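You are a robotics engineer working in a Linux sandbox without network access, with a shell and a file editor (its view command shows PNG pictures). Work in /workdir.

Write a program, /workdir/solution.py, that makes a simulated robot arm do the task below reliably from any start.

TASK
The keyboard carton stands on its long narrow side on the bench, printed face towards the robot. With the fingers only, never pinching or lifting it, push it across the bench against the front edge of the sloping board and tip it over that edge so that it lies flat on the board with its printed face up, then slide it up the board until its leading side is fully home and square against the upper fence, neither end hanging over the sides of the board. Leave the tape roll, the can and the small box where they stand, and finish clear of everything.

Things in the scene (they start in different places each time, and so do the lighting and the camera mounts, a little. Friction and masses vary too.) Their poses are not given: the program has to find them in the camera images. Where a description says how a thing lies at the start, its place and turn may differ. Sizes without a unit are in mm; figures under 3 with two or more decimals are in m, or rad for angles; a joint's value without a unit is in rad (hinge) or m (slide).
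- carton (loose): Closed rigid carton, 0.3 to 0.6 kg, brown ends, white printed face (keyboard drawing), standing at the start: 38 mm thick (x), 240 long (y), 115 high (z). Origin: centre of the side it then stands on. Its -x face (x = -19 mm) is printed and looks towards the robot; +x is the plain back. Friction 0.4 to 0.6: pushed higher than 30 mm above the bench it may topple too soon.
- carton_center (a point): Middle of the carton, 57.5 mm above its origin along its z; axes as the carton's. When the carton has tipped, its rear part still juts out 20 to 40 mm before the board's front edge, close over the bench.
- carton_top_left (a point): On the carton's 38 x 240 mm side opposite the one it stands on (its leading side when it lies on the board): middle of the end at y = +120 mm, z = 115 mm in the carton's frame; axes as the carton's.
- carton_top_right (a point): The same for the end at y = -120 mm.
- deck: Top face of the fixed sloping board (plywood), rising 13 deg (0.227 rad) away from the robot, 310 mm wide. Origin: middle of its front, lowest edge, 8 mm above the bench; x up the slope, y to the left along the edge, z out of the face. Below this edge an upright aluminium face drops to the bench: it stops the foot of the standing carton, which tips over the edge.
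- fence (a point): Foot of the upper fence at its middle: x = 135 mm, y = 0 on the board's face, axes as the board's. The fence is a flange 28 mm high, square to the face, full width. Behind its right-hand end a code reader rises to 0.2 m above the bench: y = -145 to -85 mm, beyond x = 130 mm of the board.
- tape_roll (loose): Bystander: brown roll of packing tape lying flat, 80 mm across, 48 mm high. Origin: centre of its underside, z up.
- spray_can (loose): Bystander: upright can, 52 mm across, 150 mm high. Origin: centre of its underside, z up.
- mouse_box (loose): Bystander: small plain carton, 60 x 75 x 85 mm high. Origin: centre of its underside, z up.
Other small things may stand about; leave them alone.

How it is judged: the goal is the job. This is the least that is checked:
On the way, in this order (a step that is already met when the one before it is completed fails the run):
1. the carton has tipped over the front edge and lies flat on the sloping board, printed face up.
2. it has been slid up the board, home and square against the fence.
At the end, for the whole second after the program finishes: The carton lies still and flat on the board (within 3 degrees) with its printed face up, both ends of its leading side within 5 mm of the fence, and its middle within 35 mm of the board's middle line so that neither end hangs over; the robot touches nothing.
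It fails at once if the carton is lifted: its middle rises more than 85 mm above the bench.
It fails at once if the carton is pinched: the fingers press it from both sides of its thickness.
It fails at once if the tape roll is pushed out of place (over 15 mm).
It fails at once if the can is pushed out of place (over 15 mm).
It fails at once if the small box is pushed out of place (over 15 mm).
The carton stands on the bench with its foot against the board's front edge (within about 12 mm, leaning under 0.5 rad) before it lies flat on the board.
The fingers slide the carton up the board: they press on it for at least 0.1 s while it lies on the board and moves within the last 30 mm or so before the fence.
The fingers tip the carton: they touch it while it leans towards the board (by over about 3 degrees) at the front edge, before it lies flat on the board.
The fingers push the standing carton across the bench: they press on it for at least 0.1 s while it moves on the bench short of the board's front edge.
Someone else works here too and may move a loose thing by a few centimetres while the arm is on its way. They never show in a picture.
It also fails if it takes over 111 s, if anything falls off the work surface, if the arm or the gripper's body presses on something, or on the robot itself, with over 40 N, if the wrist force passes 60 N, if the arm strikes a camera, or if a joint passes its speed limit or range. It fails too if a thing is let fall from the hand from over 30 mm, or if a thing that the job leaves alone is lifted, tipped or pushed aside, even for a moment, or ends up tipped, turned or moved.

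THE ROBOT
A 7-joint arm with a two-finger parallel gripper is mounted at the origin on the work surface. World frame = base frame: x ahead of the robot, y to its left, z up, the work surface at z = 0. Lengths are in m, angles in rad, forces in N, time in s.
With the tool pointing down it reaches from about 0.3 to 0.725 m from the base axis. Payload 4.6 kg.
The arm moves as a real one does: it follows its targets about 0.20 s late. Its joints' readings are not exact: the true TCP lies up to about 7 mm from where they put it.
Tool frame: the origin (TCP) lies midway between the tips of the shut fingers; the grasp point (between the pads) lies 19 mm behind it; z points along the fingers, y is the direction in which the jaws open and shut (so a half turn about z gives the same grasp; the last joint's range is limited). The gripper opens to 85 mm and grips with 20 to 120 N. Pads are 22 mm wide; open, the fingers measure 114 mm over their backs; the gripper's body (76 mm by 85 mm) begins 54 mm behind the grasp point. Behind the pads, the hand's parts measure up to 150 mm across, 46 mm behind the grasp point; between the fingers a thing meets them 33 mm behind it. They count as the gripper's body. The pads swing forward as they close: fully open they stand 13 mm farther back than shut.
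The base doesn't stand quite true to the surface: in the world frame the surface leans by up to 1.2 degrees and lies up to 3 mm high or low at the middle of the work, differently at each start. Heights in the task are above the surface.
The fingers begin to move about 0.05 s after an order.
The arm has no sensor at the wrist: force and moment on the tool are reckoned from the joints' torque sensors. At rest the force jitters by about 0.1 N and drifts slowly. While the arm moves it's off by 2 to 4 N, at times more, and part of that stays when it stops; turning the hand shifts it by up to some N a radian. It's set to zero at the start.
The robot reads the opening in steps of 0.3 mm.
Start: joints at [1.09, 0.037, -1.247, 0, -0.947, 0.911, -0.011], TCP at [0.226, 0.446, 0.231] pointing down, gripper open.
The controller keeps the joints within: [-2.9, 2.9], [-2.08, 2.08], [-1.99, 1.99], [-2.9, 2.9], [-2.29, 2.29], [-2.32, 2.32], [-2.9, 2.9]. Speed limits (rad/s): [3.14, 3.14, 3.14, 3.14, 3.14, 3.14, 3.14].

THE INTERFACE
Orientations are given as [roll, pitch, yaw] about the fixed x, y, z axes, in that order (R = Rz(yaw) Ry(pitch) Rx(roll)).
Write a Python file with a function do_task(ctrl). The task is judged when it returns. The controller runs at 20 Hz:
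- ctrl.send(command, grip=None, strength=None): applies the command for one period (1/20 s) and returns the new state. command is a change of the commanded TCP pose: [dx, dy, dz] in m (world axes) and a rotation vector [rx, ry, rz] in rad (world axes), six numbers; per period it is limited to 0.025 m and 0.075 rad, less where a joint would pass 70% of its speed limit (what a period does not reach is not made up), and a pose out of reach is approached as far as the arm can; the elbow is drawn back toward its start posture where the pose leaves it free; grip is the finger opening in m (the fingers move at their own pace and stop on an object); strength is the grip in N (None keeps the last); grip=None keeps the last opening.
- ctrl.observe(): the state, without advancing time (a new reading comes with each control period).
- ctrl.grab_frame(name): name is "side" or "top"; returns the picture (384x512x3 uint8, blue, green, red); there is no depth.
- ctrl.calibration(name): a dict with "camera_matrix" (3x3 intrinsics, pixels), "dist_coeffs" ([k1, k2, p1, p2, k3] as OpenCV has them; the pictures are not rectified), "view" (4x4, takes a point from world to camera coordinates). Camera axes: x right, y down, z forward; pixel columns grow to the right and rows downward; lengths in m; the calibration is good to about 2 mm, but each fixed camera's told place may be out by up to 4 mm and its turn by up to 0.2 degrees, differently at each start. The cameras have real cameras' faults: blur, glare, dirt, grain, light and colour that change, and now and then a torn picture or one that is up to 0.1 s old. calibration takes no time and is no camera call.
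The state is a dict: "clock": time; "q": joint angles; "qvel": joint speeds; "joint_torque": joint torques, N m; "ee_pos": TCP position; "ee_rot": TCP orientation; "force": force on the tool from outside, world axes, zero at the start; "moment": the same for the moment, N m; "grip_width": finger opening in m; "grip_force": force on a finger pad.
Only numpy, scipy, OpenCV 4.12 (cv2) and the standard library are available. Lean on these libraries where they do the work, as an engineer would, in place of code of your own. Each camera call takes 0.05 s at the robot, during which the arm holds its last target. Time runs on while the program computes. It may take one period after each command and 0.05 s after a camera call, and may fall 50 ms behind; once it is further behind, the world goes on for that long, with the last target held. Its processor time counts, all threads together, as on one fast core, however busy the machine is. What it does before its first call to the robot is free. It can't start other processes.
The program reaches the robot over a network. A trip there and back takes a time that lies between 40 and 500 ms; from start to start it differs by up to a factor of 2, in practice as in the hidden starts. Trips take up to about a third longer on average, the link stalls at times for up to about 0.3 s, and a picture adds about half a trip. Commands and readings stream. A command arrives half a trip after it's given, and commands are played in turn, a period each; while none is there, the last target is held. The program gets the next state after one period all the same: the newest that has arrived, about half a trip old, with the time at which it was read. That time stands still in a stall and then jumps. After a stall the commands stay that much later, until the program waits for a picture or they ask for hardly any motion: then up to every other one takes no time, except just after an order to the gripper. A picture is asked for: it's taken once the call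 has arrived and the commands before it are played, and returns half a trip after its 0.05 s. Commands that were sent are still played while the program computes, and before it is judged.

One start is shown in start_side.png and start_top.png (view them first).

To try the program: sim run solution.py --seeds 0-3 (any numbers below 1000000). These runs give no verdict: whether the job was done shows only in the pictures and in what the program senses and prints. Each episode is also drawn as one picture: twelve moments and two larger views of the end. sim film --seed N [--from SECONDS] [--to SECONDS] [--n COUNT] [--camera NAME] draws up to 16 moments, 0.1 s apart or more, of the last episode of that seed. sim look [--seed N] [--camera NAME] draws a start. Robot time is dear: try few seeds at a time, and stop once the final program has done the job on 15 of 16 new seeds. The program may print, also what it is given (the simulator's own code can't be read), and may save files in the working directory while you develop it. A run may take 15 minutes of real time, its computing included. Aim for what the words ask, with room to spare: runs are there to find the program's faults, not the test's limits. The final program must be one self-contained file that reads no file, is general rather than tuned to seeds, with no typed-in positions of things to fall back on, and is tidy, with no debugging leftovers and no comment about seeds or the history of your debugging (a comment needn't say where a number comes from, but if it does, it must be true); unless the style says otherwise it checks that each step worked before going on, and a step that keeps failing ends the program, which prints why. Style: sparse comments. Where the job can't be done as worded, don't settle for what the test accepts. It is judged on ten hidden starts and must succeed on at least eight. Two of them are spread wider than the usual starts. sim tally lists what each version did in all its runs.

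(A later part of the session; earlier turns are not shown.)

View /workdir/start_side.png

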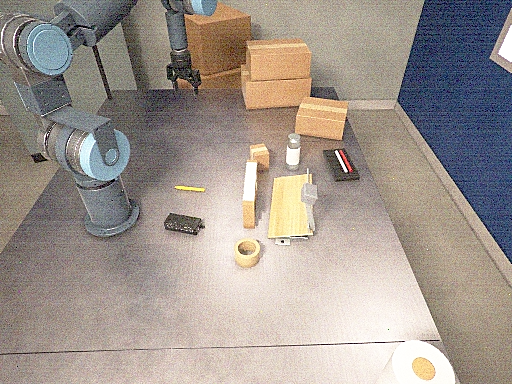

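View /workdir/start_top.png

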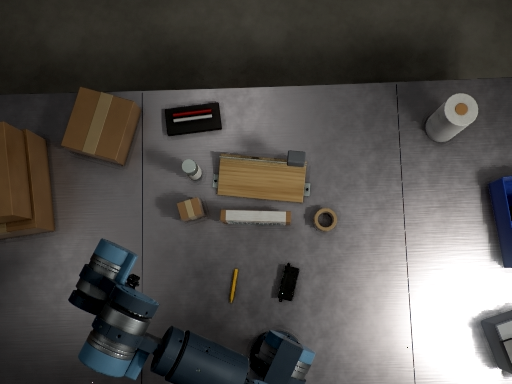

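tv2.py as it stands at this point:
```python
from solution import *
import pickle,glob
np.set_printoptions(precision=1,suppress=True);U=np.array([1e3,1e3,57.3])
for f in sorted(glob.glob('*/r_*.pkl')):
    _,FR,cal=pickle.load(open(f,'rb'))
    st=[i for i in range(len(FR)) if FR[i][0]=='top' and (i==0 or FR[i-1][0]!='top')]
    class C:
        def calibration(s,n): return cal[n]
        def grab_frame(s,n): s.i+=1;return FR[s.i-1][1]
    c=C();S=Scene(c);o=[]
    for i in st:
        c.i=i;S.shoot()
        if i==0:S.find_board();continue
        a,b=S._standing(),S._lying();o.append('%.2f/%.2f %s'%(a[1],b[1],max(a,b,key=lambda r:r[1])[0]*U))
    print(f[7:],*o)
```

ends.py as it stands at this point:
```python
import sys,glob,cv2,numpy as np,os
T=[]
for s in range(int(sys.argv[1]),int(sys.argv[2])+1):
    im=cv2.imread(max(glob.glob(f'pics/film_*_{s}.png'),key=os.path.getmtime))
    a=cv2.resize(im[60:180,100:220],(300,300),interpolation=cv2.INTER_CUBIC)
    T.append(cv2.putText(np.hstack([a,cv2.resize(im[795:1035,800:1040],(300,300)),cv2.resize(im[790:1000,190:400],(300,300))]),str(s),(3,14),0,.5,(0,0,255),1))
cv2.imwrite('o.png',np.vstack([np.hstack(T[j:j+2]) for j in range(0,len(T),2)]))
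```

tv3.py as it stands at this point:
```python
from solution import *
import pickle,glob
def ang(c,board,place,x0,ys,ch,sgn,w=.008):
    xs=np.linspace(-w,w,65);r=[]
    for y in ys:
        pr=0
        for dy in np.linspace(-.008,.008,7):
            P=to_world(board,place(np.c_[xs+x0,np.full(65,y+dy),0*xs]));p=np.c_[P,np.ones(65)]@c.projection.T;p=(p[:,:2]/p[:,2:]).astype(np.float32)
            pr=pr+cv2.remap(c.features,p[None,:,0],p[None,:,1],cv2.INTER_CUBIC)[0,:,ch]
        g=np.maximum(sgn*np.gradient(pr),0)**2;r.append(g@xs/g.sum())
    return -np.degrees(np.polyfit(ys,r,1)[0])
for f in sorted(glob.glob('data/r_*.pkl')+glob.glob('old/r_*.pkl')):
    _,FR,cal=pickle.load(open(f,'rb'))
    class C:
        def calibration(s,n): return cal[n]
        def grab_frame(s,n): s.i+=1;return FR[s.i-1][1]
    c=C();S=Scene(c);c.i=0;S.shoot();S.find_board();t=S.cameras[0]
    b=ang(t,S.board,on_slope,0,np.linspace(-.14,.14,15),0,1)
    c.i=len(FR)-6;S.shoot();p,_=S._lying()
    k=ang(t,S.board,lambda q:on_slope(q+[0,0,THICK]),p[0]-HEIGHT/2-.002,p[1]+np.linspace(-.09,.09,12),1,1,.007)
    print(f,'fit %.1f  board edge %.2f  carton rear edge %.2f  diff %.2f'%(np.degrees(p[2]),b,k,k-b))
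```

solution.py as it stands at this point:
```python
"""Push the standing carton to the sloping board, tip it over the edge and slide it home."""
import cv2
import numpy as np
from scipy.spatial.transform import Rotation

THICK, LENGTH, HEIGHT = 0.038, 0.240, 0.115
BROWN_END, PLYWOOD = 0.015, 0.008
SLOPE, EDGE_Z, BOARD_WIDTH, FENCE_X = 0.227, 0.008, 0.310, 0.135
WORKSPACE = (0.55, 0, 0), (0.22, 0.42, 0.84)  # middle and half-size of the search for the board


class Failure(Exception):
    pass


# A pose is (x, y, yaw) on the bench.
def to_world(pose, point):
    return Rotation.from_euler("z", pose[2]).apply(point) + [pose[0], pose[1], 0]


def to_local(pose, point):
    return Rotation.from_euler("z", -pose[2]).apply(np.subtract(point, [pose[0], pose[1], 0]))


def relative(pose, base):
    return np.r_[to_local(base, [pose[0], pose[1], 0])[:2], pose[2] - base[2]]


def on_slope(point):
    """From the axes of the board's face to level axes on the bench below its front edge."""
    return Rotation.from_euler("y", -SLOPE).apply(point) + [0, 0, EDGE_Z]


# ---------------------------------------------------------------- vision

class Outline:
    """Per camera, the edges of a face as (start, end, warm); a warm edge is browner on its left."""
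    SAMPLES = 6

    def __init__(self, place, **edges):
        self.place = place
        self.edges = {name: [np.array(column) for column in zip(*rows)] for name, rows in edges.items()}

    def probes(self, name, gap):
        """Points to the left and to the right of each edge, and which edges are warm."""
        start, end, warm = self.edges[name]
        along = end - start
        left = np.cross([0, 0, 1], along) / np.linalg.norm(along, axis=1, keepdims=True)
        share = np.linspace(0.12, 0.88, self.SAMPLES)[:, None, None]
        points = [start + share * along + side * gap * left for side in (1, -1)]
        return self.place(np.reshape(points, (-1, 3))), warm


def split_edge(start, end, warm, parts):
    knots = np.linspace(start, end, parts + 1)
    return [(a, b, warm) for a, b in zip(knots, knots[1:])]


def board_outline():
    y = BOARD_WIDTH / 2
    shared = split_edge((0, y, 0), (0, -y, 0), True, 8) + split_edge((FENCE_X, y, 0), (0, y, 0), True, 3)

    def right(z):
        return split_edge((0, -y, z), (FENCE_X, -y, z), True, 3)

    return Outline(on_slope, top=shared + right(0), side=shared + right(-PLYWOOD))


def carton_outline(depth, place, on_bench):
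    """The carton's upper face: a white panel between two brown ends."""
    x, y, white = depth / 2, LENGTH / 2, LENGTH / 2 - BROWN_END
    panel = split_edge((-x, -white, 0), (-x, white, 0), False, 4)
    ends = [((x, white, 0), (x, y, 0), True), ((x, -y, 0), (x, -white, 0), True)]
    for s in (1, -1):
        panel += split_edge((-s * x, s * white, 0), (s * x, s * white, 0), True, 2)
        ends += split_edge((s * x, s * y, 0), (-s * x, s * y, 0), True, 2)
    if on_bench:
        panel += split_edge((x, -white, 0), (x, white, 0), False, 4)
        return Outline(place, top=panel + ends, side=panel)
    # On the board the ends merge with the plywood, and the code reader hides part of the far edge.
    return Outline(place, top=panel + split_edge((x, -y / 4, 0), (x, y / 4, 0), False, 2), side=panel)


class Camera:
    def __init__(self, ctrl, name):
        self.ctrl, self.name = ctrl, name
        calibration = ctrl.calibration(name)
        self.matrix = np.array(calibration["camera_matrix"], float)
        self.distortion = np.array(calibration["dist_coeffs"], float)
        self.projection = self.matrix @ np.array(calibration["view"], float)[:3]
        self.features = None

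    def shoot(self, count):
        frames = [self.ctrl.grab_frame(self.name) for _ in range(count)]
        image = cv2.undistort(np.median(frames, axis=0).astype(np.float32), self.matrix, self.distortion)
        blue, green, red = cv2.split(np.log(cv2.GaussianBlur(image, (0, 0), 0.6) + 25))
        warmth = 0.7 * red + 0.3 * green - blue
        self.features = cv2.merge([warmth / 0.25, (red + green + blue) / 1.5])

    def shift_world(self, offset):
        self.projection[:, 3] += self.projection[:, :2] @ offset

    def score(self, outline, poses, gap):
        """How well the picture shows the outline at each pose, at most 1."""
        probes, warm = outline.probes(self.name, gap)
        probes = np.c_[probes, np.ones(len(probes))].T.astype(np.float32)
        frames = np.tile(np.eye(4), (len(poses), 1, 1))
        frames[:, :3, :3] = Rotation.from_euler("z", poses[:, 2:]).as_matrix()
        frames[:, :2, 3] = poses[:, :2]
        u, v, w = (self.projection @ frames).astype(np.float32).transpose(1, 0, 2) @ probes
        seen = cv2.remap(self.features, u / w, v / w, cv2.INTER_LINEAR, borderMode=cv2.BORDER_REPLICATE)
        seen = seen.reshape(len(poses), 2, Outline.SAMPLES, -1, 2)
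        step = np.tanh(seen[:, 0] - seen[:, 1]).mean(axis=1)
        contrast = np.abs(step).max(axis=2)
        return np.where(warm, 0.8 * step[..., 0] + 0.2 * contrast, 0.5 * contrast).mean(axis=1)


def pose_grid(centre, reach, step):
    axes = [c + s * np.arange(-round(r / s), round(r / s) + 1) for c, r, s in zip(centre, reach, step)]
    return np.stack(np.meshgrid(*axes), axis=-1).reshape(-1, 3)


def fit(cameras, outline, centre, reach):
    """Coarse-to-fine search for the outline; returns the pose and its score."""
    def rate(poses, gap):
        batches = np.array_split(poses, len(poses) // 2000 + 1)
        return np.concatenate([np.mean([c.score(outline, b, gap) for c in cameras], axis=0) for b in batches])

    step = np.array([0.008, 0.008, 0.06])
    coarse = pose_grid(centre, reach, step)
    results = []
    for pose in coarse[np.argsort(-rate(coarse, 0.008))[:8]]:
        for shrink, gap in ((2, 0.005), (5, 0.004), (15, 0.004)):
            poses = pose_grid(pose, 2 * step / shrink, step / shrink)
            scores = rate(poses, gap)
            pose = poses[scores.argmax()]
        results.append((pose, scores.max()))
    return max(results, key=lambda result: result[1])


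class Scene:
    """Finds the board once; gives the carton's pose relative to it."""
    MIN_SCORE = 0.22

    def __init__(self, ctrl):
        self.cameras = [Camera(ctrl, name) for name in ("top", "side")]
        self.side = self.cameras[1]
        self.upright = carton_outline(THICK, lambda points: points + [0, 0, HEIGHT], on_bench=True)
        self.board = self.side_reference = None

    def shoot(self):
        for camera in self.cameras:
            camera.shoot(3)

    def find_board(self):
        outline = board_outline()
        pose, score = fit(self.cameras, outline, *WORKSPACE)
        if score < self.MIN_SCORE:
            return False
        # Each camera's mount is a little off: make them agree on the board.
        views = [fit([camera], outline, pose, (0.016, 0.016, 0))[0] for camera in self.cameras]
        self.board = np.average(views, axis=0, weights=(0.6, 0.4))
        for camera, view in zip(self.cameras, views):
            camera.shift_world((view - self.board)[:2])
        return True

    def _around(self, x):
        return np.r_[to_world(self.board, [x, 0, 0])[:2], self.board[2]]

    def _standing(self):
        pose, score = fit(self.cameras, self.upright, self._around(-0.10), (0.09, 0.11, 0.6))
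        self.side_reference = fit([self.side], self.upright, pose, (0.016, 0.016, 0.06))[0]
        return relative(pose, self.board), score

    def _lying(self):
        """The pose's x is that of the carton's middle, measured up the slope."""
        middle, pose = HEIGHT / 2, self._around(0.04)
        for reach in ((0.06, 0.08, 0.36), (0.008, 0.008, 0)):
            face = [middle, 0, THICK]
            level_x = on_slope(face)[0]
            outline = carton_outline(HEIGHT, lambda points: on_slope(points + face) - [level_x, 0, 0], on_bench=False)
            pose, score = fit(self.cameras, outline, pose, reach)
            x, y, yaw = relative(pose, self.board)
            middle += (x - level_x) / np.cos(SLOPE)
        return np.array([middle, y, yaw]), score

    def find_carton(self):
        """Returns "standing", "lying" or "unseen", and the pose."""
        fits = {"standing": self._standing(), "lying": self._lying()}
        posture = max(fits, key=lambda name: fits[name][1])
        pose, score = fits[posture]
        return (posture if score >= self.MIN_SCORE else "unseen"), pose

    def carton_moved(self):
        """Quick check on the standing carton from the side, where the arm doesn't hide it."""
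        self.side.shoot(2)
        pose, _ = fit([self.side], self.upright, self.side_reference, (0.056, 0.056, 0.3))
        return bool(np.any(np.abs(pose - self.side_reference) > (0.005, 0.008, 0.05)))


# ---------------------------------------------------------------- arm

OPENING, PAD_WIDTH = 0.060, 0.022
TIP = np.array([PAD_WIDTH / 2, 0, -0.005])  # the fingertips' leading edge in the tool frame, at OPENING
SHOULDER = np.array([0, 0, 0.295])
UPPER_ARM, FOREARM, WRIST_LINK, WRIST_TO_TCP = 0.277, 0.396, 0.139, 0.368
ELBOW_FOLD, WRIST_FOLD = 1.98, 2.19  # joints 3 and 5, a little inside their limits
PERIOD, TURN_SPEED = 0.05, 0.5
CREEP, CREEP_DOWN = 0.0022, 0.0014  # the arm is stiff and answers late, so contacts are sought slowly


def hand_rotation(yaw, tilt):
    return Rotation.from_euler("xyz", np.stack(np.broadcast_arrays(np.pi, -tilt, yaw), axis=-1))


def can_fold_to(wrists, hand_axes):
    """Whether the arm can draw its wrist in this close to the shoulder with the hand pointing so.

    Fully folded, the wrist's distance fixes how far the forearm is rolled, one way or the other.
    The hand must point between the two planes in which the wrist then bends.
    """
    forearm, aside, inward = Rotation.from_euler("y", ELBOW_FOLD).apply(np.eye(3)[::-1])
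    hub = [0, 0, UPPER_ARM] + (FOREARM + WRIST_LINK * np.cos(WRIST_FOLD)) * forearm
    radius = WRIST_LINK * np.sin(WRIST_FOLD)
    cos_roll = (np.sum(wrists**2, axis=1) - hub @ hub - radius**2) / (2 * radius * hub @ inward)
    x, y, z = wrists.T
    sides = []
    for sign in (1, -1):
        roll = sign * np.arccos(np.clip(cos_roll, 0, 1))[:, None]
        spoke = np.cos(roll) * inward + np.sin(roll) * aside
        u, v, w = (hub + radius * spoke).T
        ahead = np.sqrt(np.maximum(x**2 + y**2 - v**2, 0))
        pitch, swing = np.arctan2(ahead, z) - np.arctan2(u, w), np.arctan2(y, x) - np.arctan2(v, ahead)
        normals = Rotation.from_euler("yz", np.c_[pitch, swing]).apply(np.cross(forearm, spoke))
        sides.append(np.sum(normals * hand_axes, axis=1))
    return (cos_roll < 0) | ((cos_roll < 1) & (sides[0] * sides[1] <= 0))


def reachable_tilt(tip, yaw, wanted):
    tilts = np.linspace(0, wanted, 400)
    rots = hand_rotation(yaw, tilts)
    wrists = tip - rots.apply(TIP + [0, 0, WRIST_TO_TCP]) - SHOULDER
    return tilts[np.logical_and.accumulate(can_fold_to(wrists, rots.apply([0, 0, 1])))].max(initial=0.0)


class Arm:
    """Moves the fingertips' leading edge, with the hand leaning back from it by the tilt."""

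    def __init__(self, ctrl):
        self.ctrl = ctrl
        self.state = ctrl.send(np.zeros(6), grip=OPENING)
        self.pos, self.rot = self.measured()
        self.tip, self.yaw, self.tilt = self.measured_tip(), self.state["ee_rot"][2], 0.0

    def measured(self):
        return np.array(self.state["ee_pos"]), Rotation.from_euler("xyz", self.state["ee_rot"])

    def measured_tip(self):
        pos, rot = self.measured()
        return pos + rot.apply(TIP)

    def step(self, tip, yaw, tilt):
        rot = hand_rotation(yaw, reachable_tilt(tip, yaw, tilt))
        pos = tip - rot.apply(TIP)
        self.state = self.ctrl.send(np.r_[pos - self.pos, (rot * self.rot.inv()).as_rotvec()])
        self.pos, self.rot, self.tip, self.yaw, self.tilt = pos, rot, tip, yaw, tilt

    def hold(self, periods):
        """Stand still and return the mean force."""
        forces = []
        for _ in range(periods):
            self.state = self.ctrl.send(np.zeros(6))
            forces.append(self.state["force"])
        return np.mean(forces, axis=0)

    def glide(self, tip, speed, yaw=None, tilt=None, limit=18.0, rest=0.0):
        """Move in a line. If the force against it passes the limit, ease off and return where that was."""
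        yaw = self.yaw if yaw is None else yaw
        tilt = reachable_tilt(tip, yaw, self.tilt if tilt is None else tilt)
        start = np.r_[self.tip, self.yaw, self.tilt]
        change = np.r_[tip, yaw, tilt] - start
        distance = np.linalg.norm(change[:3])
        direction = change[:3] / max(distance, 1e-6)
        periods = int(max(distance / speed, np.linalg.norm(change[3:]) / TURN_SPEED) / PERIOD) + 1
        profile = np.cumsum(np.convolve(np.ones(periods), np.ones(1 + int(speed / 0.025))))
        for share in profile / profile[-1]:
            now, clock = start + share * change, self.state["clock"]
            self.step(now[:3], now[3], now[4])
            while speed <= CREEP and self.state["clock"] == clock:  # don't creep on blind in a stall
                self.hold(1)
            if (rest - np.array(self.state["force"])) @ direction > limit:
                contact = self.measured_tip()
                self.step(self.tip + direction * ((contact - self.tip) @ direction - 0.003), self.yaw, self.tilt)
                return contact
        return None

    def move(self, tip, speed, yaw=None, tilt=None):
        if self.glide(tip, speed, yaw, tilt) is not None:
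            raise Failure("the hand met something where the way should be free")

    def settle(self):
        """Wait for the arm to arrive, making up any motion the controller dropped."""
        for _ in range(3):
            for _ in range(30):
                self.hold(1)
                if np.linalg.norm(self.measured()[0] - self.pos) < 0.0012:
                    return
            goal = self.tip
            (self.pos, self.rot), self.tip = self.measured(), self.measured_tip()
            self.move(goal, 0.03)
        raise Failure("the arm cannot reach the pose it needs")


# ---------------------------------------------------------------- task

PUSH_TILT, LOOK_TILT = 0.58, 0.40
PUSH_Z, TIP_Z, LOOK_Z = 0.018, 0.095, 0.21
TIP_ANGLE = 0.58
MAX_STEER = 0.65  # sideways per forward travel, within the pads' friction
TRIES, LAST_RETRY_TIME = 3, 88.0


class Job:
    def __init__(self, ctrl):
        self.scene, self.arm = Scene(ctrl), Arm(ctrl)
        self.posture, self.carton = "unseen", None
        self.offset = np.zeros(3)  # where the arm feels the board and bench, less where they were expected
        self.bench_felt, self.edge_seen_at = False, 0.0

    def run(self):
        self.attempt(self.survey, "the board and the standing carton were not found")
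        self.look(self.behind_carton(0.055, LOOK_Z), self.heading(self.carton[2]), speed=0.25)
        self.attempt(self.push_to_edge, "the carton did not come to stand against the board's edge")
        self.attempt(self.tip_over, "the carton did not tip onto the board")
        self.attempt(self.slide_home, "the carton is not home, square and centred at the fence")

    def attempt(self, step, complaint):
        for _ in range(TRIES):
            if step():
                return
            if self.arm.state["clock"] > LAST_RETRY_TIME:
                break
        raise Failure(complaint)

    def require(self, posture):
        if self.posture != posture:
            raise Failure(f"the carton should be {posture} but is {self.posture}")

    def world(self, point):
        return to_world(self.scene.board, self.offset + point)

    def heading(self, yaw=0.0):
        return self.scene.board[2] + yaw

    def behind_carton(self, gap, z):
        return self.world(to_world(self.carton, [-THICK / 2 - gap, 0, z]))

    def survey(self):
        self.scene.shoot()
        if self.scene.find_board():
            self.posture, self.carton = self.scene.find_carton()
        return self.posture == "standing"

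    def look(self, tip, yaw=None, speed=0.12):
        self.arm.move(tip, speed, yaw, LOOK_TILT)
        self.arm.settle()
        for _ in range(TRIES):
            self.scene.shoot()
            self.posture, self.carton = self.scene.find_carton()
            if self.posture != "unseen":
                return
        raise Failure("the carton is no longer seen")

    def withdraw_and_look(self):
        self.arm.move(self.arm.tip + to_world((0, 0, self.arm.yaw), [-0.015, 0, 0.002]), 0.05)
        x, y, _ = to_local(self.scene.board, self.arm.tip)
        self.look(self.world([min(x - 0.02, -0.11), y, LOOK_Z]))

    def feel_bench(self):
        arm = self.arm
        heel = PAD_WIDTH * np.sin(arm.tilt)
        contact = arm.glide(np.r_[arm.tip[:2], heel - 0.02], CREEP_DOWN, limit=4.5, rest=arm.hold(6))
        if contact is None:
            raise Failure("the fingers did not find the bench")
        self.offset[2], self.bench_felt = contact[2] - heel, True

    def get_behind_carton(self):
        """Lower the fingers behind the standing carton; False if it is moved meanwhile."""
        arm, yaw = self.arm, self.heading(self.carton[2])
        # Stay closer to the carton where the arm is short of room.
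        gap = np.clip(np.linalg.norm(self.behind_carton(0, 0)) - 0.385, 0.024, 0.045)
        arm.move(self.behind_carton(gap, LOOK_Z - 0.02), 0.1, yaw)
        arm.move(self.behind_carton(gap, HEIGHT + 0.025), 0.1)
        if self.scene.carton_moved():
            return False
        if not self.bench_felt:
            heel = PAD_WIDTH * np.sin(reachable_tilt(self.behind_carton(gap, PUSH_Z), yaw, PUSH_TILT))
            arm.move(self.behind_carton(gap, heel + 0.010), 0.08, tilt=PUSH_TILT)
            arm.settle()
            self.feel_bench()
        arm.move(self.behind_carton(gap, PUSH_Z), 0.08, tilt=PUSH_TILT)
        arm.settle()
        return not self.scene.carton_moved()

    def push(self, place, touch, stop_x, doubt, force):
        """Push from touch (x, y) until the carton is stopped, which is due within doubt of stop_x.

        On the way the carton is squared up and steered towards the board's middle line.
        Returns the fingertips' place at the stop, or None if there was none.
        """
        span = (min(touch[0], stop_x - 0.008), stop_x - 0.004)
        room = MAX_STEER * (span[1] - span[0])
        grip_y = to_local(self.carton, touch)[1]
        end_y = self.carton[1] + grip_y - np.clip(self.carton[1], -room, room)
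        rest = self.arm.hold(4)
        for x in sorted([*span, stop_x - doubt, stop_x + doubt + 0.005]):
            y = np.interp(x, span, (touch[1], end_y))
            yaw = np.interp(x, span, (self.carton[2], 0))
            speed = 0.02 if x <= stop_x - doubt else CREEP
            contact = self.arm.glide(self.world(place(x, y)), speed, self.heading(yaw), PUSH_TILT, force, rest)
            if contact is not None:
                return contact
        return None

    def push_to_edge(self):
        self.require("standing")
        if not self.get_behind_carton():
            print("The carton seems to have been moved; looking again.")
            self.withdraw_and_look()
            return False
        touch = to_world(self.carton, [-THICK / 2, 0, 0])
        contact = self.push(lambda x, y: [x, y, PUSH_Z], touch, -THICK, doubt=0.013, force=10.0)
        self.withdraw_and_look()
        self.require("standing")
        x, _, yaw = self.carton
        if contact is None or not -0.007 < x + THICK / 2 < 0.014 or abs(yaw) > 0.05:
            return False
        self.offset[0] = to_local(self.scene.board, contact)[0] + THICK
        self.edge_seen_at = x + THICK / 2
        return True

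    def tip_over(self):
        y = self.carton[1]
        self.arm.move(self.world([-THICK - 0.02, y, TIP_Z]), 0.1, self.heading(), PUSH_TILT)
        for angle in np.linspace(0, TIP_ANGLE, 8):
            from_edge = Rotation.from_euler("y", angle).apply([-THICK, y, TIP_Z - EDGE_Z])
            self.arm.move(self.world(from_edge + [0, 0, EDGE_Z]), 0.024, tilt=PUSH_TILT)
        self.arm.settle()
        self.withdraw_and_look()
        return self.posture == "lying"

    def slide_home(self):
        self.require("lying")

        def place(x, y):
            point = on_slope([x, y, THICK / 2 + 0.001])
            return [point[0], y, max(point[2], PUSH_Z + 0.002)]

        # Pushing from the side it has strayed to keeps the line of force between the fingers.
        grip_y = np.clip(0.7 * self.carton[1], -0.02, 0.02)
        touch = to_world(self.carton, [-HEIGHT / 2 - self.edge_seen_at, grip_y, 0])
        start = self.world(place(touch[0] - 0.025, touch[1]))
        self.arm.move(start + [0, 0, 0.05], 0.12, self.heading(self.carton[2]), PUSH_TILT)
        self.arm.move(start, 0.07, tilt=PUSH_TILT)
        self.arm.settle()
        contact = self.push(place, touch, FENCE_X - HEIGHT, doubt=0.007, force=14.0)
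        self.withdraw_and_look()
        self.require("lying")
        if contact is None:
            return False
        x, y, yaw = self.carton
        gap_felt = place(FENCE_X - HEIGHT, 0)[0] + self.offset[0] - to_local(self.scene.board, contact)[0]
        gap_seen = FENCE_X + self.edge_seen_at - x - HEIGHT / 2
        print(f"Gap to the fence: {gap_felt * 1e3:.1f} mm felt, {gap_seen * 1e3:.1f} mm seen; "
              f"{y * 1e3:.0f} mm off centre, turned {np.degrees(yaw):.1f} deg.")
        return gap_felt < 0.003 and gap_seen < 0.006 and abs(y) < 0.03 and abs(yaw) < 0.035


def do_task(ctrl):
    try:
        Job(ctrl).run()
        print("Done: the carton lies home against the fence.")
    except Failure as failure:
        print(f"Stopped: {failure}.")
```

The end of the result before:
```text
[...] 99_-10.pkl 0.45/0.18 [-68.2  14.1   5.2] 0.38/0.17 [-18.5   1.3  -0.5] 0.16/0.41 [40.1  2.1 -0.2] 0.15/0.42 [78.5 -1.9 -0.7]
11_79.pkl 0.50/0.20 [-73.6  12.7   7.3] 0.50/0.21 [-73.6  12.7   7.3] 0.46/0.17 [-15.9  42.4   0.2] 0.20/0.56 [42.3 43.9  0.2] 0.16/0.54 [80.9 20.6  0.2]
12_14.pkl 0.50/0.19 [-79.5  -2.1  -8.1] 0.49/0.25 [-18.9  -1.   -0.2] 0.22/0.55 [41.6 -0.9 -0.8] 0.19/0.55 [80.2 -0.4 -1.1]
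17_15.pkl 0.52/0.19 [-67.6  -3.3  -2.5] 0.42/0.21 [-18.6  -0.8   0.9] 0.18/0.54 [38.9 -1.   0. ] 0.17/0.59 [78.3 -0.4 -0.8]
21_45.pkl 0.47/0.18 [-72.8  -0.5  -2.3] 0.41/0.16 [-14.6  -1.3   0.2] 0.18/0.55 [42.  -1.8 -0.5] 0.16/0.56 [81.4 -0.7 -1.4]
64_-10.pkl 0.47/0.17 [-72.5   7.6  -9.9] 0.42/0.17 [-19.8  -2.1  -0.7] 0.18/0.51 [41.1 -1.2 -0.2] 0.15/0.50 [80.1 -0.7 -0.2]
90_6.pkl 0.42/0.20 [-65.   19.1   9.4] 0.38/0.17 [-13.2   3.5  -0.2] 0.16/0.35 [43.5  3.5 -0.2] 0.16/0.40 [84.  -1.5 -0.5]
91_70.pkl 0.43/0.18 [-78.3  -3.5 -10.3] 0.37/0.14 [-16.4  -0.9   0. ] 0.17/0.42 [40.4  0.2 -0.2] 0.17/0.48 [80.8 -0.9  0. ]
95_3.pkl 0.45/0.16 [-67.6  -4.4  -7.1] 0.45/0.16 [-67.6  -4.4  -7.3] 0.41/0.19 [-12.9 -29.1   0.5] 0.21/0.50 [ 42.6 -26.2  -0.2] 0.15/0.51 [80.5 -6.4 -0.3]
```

```bash
cd /workdir; sed 's/p,_=S._lying()/p,_=S._lying();cs=S.cameras;S.cameras=cs[:1];p1=S._lying()[0];S.cameras=cs[1:];p2=S._lying()[0];print((p1*[1e3,1e3,57.3]).round(1),(p2*[1e3,1e3,57.3]).round(1),end=" ")/' tv3.py > tv4.py; python3 tv4.py
```

```text
[82.1 -0.2 -0.5] [65.2  0.4 -0.2] data/r_505_-231.pkl fit 0.0  board edge 0.03  carton rear edge 0.18  diff 0.15
[79.8 -1.5 -0.9] [79.2 -1.1 -1.6] data/r_549_107.pkl fit -1.4  board edge -0.40  carton rear edge -0.07  diff 0.33
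[79.6 -3.8 -0.6] [78.1 -0.6 -0.7] old/r_499_-10.pkl fit -0.7  board edge -0.07  carton rear edge -0.31  diff -0.24
[82.  18.9 -0.2] [81.1 22.5  0.7] old/r_511_79.pkl fit 0.2  board edge -0.29  carton rear edge -0.05  diff 0.23
[79.7  0.5 -0.2] [80.5 -1.2 -1. ] old/r_512_14.pkl fit -1.1  board edge -0.09  carton rear edge -0.39  diff -0.30
[78.1 -1.4 -0.5] [77.9  0.2 -1.1] old/r_517_15.pkl fit -0.8  board edge 0.05  carton rear edge -0.01  diff -0.06
[80.6 -1.3 -0.9] [81.6 -0.7 -1.3] old/r_521_45.pkl fit -1.4  board edge -0.34  carton rear edge -0.18  diff 0.17
[81.3  0.1 -0.5] [70.2 -1.6  0. ] old/r_564_-10.pkl fit -0.2  board edge -0.13  carton rear edge -0.17  diff -0.03
[84.7  1.4 -0.5] [82.  -6.8 -1.4] old/r_590_6.pkl fit -0.5  board edge -0.06  carton rear edge -0.63  diff -0.56
[79.8 -4.  -0.5] [82.7  2.   0.7] old/r_591_70.pkl fit 0.0  board edge -0.30  carton rear edge -0.31  diff -0.01
[82.4 -9.8 -0.2] [79.6 -3.9 -0.8] old/r_595_3.pkl fit -0.3  board edge -0.29  carton rear edge -0.15  diff 0.14
```

```bash
cd /workdir; python3 - <<'E'
s=open('solution.py').read()
def R(a,b):
    global s
    assert s.count(a)==1,a
    s=s.replace(a,b)
R("for reach in ((0.06, 0.08, 0.36), (0.008, 0.008, 0)):","for cameras, reach in ((self.cameras, (0.06, 0.08, 0.36)), ([self.top], (0.016, 0.008, 0))):")
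R("pose, score = fit(self.cameras, outline, pose, reach)\n","pose, score = fit(cameras, outline, pose, reach)\n            scores.append(score)\n")
R("middle, pose = HEIGHT / 2, self._around(0.04)","middle, pose, scores = HEIGHT / 2, self._around(0.04), []")
R("np.array([middle, y, yaw]), score","np.array([middle, y, yaw]), min(scores)")
R("self.side = self.cameras[1]","self.top, self.side = self.cameras")
open('solution.py','w').write(s)
E
python3 tv2.py; sim run solution.py --seeds 200-207 | sed 's/(forces smoothed.*limit)//' | grep -v -e printed: -e drawn; python3 ends.py 200 207
```

View /workdir/o.png

```text
505_-231.pkl 0.50/0.20 [-68.2 -13.6  -6. ] 0.43/0.23 [-21.   -1.4   0. ] 0.19/0.49 [41.6  0.3  0.2] 0.21/0.52 [82.1  0.  -0.2]
549_107.pkl 0.49/0.18 [-62.9   4.6   9.1] 0.43/0.20 [-15.1   0.1  -0.2] 0.17/0.48 [39.9 -1.  -0.7] 0.15/0.49 [79.8 -1.5 -0.9]
99_-10.pkl 0.45/0.18 [-68.2  14.1   5.2] 0.38/0.18 [-18.5   1.3  -0.5] 0.16/0.41 [40.1  0.1 -0.2] 0.15/0.36 [79.6 -3.8 -0.9]
11_79.pkl 0.50/0.23 [-73.6  12.7   7.3] 0.50/0.23 [-73.6  12.7   7.3] 0.46/0.18 [-15.9  42.4   0.2] 0.20/0.58 [42.1 41.7  0. ] 0.16/0.45 [82.3 18.9 -0.2]
12_14.pkl 0.50/0.19 [-79.5  -2.1  -8.1] 0.49/0.25 [-18.9  -1.   -0.2] 0.22/0.49 [41.1  0.4 -0.3] 0.19/0.54 [79.7  0.2 -0.5]
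17_15.pkl 0.52/0.16 [-67.6  -3.3  -2.5] 0.42/0.22 [-18.6  -0.8   0.9] 0.18/0.53 [39.3 -1.9  0.2] 0.17/0.54 [78.7 -1.5 -0.6]
21_45.pkl 0.47/0.17 [-72.8  -0.5  -2.3] 0.41/0.15 [-14.6  -1.3   0.2] 0.18/0.54 [41.8 -2.4 -0.2] 0.16/0.52 [80.6 -1.3 -0.9]
64_-10.pkl 0.47/0.21 [-72.5   7.6  -9.9] 0.42/0.17 [-19.8  -2.1  -0.7] 0.18/0.47 [42.5  0.2  0. ] 0.15/0.48 [81.   0.1 -0.5]
90_6.pkl 0.42/0.15 [-65.   19.1   9.4] 0.38/0.18 [-13.2   3.5  -0.2] 0.16/0.32 [45.2  5.3 -0.5] 0.16/0.48 [85.   1.1 -0.7]
91_70.pkl 0.43/0.18 [-78.3  -3.5 -10.3] 0.37/0.15 [-16.4  -0.9   0. ] 0.17/0.45 [40.3 -3.3 -0.5] 0.17/0.38 [80.1 -4.2 -0.7]
95_3.pkl 0.45/0.16 [-67.6  -4.4  -7.1] 0.45/0.16 [-67.6  -4.4  -7.3] 0.41/0.18 [-12.9 -29.1   0.5] 0.21/0.53 [ 42.1 -30.9   0.5] 0.15/0.43 [82.4 -9.5 -0.2]
seed 200: ran (76.11 s, 1.17 s of it while the program computed)
  peaks : {'wrist_N': 23.55, 'joint_speed': 0.23}
    Gap to the fence: 0.5 mm felt, 1.4 mm seen; -2 mm off centre, turned -0.2 deg.
    Done: the carton lies home against the fence.
seed 201: ran (75.93 s, 1.14 s of it while the program computed)
  peaks : {'wrist_N': 20.99, 'joint_speed': 0.35}
    Gap to the fence: -0.0 mm felt, -2.3 mm seen; -1 mm off centre, turned -0.8 deg.
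    Done: the carton lies home against the fence.
seed 202: ran (72.46 s, 1.12 s of it while the program computed)
  peaks : {'wrist_N': 19.86, 'joint_speed': 0.31}
    Gap to the fence: 0.8 mm felt, -1.2 mm seen; 0 mm off centre, turned 0.0 deg.
    Done: the carton lies home against the fence.
seed 203: ran (75.0 s, 1.16 s of it while the program computed)
  peaks : {'wrist_N': 23.75, 'joint_speed': 0.28}
    Gap to the fence: 0.5 mm felt, -0.1 mm seen; -1 mm off centre, turned -0.2 deg.
    Done: the carton lies home against the fence.
seed 204: ran (78.05 s, 1.18 s of it while the program computed)
  peaks : {'wrist_N': 27.86, 'joint_speed': 0.27}
    Gap to the fence: 0.7 mm felt, 0.3 mm seen; -2 mm off centre, turned -0.7 deg.
    Done: the carton lies home against the fence.
seed 205: ran (87.31 s, 1.18 s of it while the program computed)
  peaks : {'wrist_N': 29.18, 'joint_speed': 0.42}
    Gap to the fence: 0.0 mm felt, -0.6 mm seen; -0 mm off centre, turned -0.5 deg.
    Done: the carton lies home against the fence.
seed 206: ran (80.37 s, 1.2 s of it while the program computed)
  peaks : {'wrist_N': 23.97, 'joint_speed': 0.3}
    Gap to the fence: -0.3 mm felt, 0.4 mm seen; 0 mm off centre, turned -0.5 deg.
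    Done: the carton lies home against the fence.
seed 207: ran (73.16 s, 1.17 s of it while the program computed)
  peaks : {'wrist_N': 21.45, 'joint_speed': 0.36}
    Gap to the fence: 0.4 mm felt, 0.9 mm seen; -0 mm off centre, turned -0.9 deg.
    Done: the carton lies home against the fence.
8 run
```

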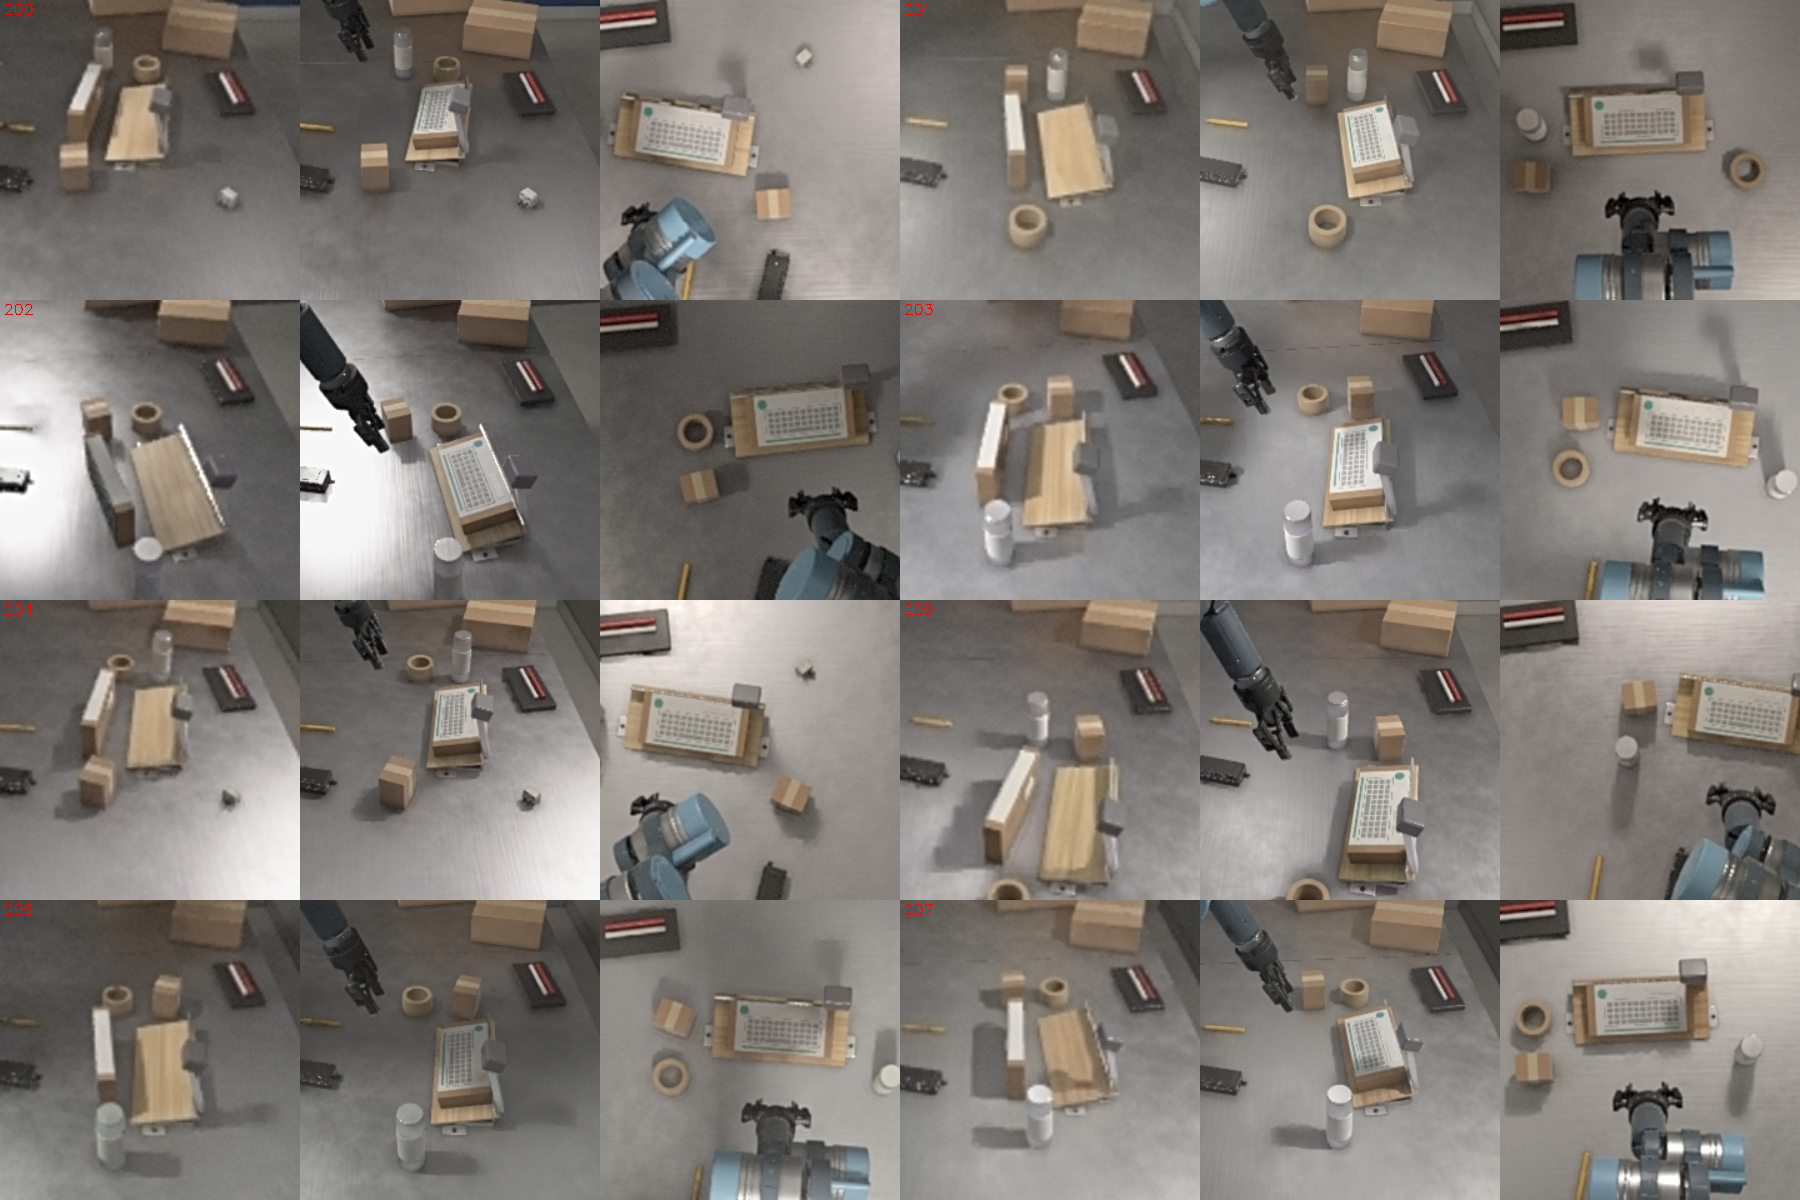

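```bash
cd /workdir; sim run solution.py --seeds 208-215 | sed 's/(forces smoothed.*limit)//' | grep -v -e printed: -e drawn; python3 ends.py 208 215; sim tally
```

View /workdir/o.png

```text
seed 208: ran (77.13 s, 1.05 s of it while the program computed)
  peaks : {'wrist_N': 26.08, 'joint_speed': 0.31}
    Gap to the fence: 0.9 mm felt, -0.9 mm seen; -1 mm off centre, turned -0.5 deg.
    Done: the carton lies home against the fence.
seed 209: ran (68.73 s, 1.13 s of it while the program computed)
  peaks : {'wrist_N': 23.39, 'joint_speed': 0.43}
    Gap to the fence: 0.9 mm felt, 2.4 mm seen; -1 mm off centre, turned -0.5 deg.
    Done: the carton lies home against the fence.
seed 210: ran (79.91 s, 1.05 s of it while the program computed)
  peaks : {'wrist_N': 19.51, 'joint_speed': 0.28}
    Gap to the fence: 1.6 mm felt, -3.0 mm seen; -0 mm off centre, turned -1.5 deg.
    Done: the carton lies home against the fence.
seed 211: ran (76.97 s, 1.09 s of it while the program computed)
  peaks : {'wrist_N': 19.89, 'joint_speed': 0.33}
    Gap to the fence: 0.5 mm felt, -3.5 mm seen; -1 mm off centre, turned -0.2 deg.
    Done: the carton lies home against the fence.
seed 212: ran (73.76 s, 1.08 s of it while the program computed)
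  peaks : {'wrist_N': 22.03, 'joint_speed': 0.4}
    Gap to the fence: 0.4 mm felt, -2.5 mm seen; -1 mm off centre, turned 0.0 deg.
    Done: the carton lies home against the fence.
seed 213: ran (81.72 s, 1.11 s of it while the program computed)
  peaks : {'wrist_N': 21.12, 'joint_speed': 0.31}
    Gap to the fence: -0.1 mm felt, -0.4 mm seen; -1 mm off centre, turned -0.6 deg.
    Done: the carton lies home against the fence.
seed 214: ran (76.5 s, 1.14 s of it while the program computed)
  peaks : {'wrist_N': 23.32, 'joint_speed': 0.3}
    Gap to the fence: 0.5 mm felt, -0.4 mm seen; -0 mm off centre, turned -0.2 deg.
    Done: the carton lies home against the fence.
seed 215: ran (70.38 s, 1.07 s of it while the program computed)
  peaks : {'wrist_N': 23.11, 'joint_speed': 0.33}
    Gap to the fence: 0.8 mm felt, 0.9 mm seen; 0 mm off centre, turned -0.2 deg.
    Done: the carton lies home against the fence.
8 run
version 1, grab.py: 8 runs, on seeds 0-7; peak wrist force 0 N, highest fall 0 mm, largest shift of a thing to be left alone 0 mm
version 2, kin.py: 1 runs, on seeds 2; peak wrist force 1 N, highest fall 0 mm, largest shift of a thing to be left alone 0 mm
version 3, e1.py: 1 runs, on seeds 3; peak wrist force 60 N, highest fall 0 mm, largest shift of a thing to be left alone 0 mm
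version 4, e1.py: 2 runs, on seeds 3-4; peak wrist force 21 N, highest fall 0 mm, largest shift of a thing to be left alone 0 mm
version 5, dev.py: 4 runs, on seeds 0-3; peak wrist force 50 N, highest fall 0 mm, largest shift of a thing to be left alone 0 mm
version 6, dev.py: 6 runs, on seeds 0,2,5,7-9; peak wrist force 27 N, highest fall 0 mm, largest shift of a thing to be left alone 0 mm
version 7, dev.py: 2 runs, on seeds 4,7; peak wrist force 28 N, highest fall 0 mm, largest shift of a thing to be left alone 0 mm
version 8, solution.py: 8 runs, on seeds 100-107; peak wrist force 26 N, highest fall 0 mm, largest shift of a thing to be left alone 0 mm
version 9, dev.py: 2 runs, on seeds 100,106; peak wrist force 23 N, highest fall 0 mm, largest shift of a thing to be left alone 0 mm
version 10, solution.py as it stands: 16 runs, on seeds 200-215; peak wrist force 29 N, highest fall 0 mm, largest shift of a thing to be left alone 0 mm
```

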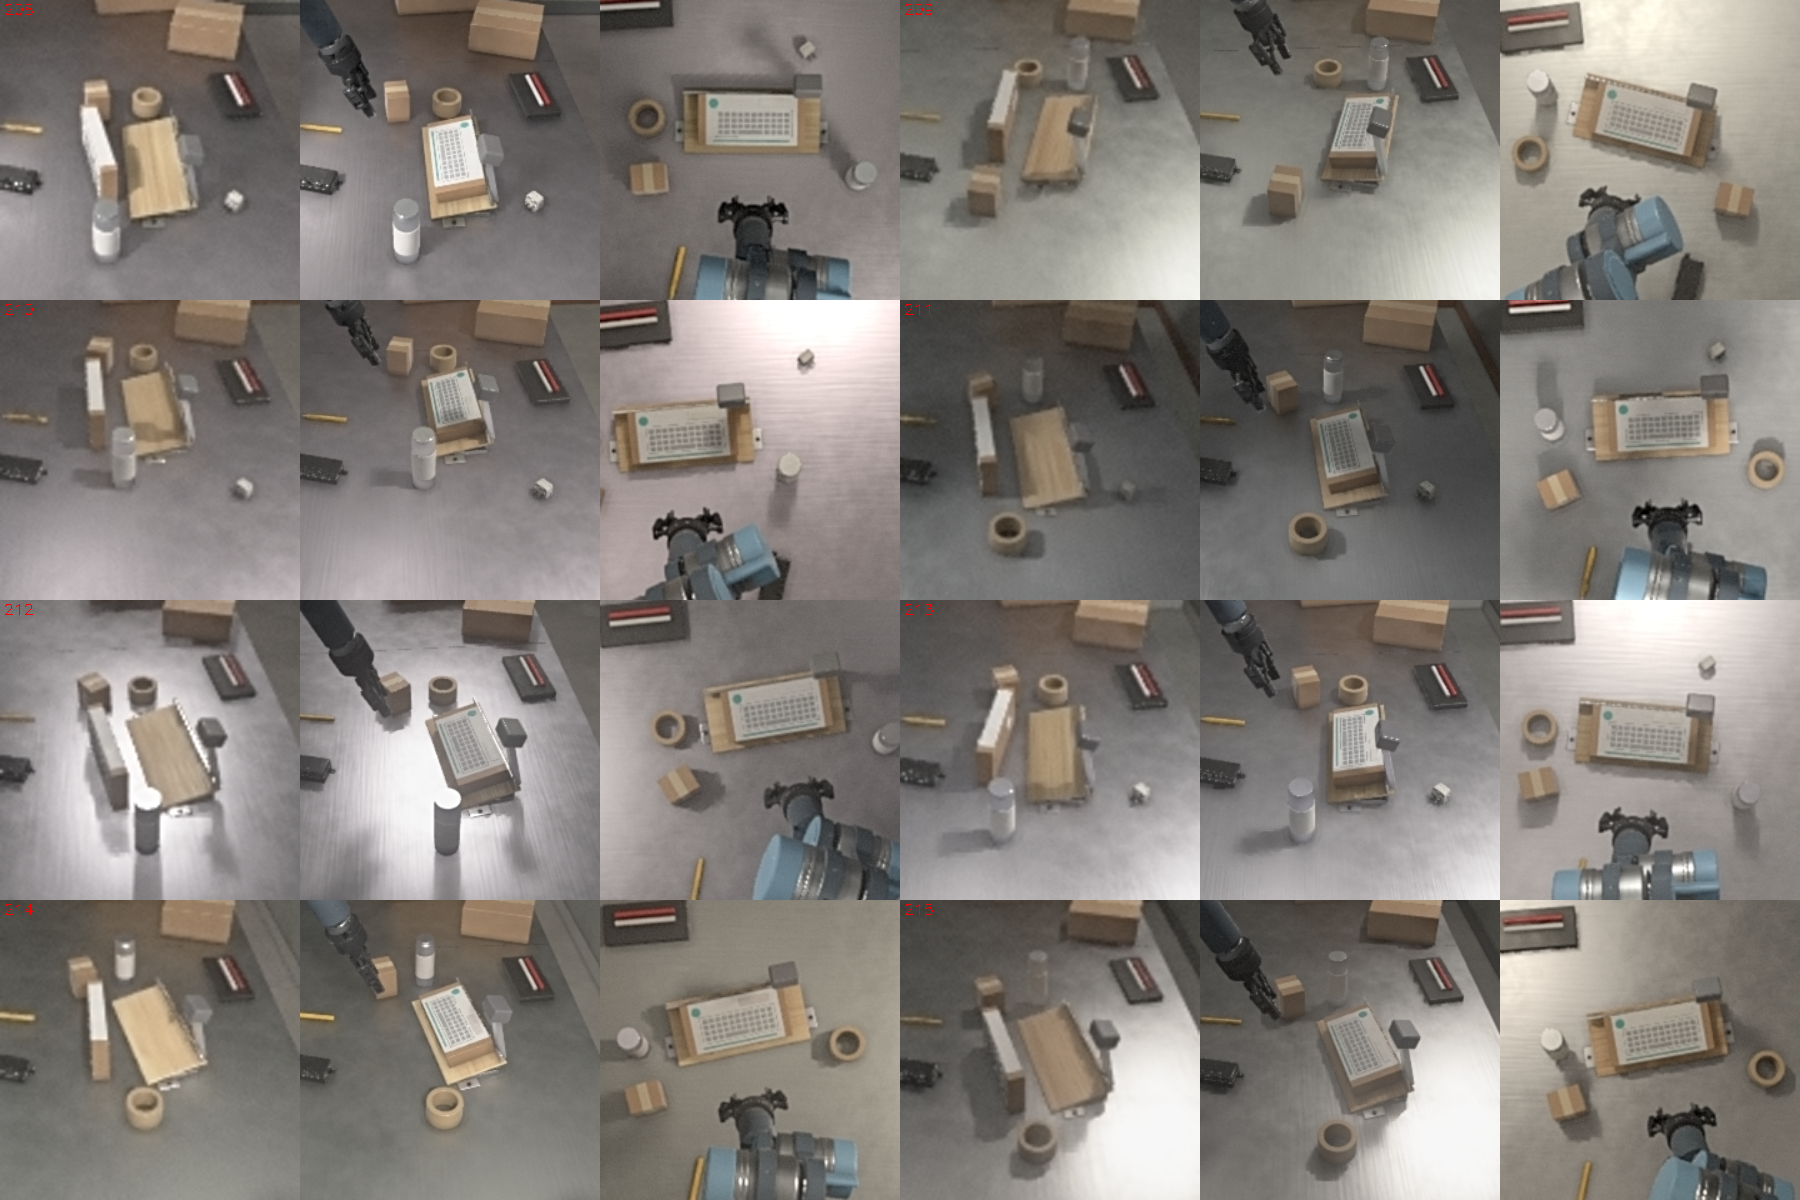

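```bash
cd /workdir; python3 - <<'E'
import cv2,glob,numpy as np
im=cv2.imread(glob.glob('pics/film_*_210.png')[0]);f=im.astype(float)
def line(ch,xs,y0,y1):
    r=[]
    for x in xs:
        g=np.maximum(-np.gradient(ch[y0:y1,x-1:x+2].mean(1)),0)**3;r.append(g@np.arange(y0,y1)/g.sum())
    p=np.polyfit(xs,r,1);return np.degrees(p[0]).round(2),np.mean(r).round(1),np.std(r-np.polyval(p,xs)).round(2)
print('board front',line(np.log(f[...,2]/f[...,0]),np.arange(206,292,3),905,925))
print('carton rear',line(f[...,0],np.arange(219,278,3),900,913))
cv2.imwrite('o.png',cv2.resize(im[845:930,190:310],None,fx=8,fy=8,interpolation=cv2.INTER_CUBIC))
E
grep -n -e 'open(' -e seed -e import solution.py
```

View /workdir/o.png

```text
board front (np.float64(-2.84), np.float64(906.6), np.float64(0.52))
carton rear (np.float64(nan), np.float64(nan), np.float64(nan))
2:import cv2
3:import numpy as np
4:from scipy.spatial.transform import Rotation
<stdin>:8: RuntimeWarning: divide by zero encountered in divide
<stdin>:8: RuntimeWarning: invalid value encountered in divide
<stdin>:8: RuntimeWarning: divide by zero encountered in log
<stdin>:6: RuntimeWarning: invalid value encountered in scalar divide
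```

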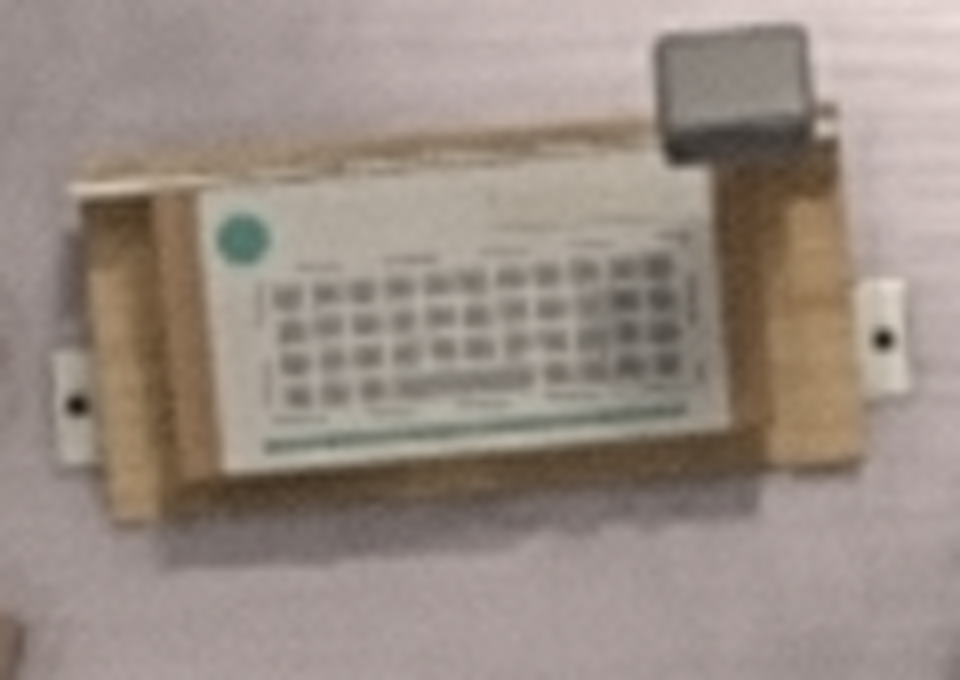

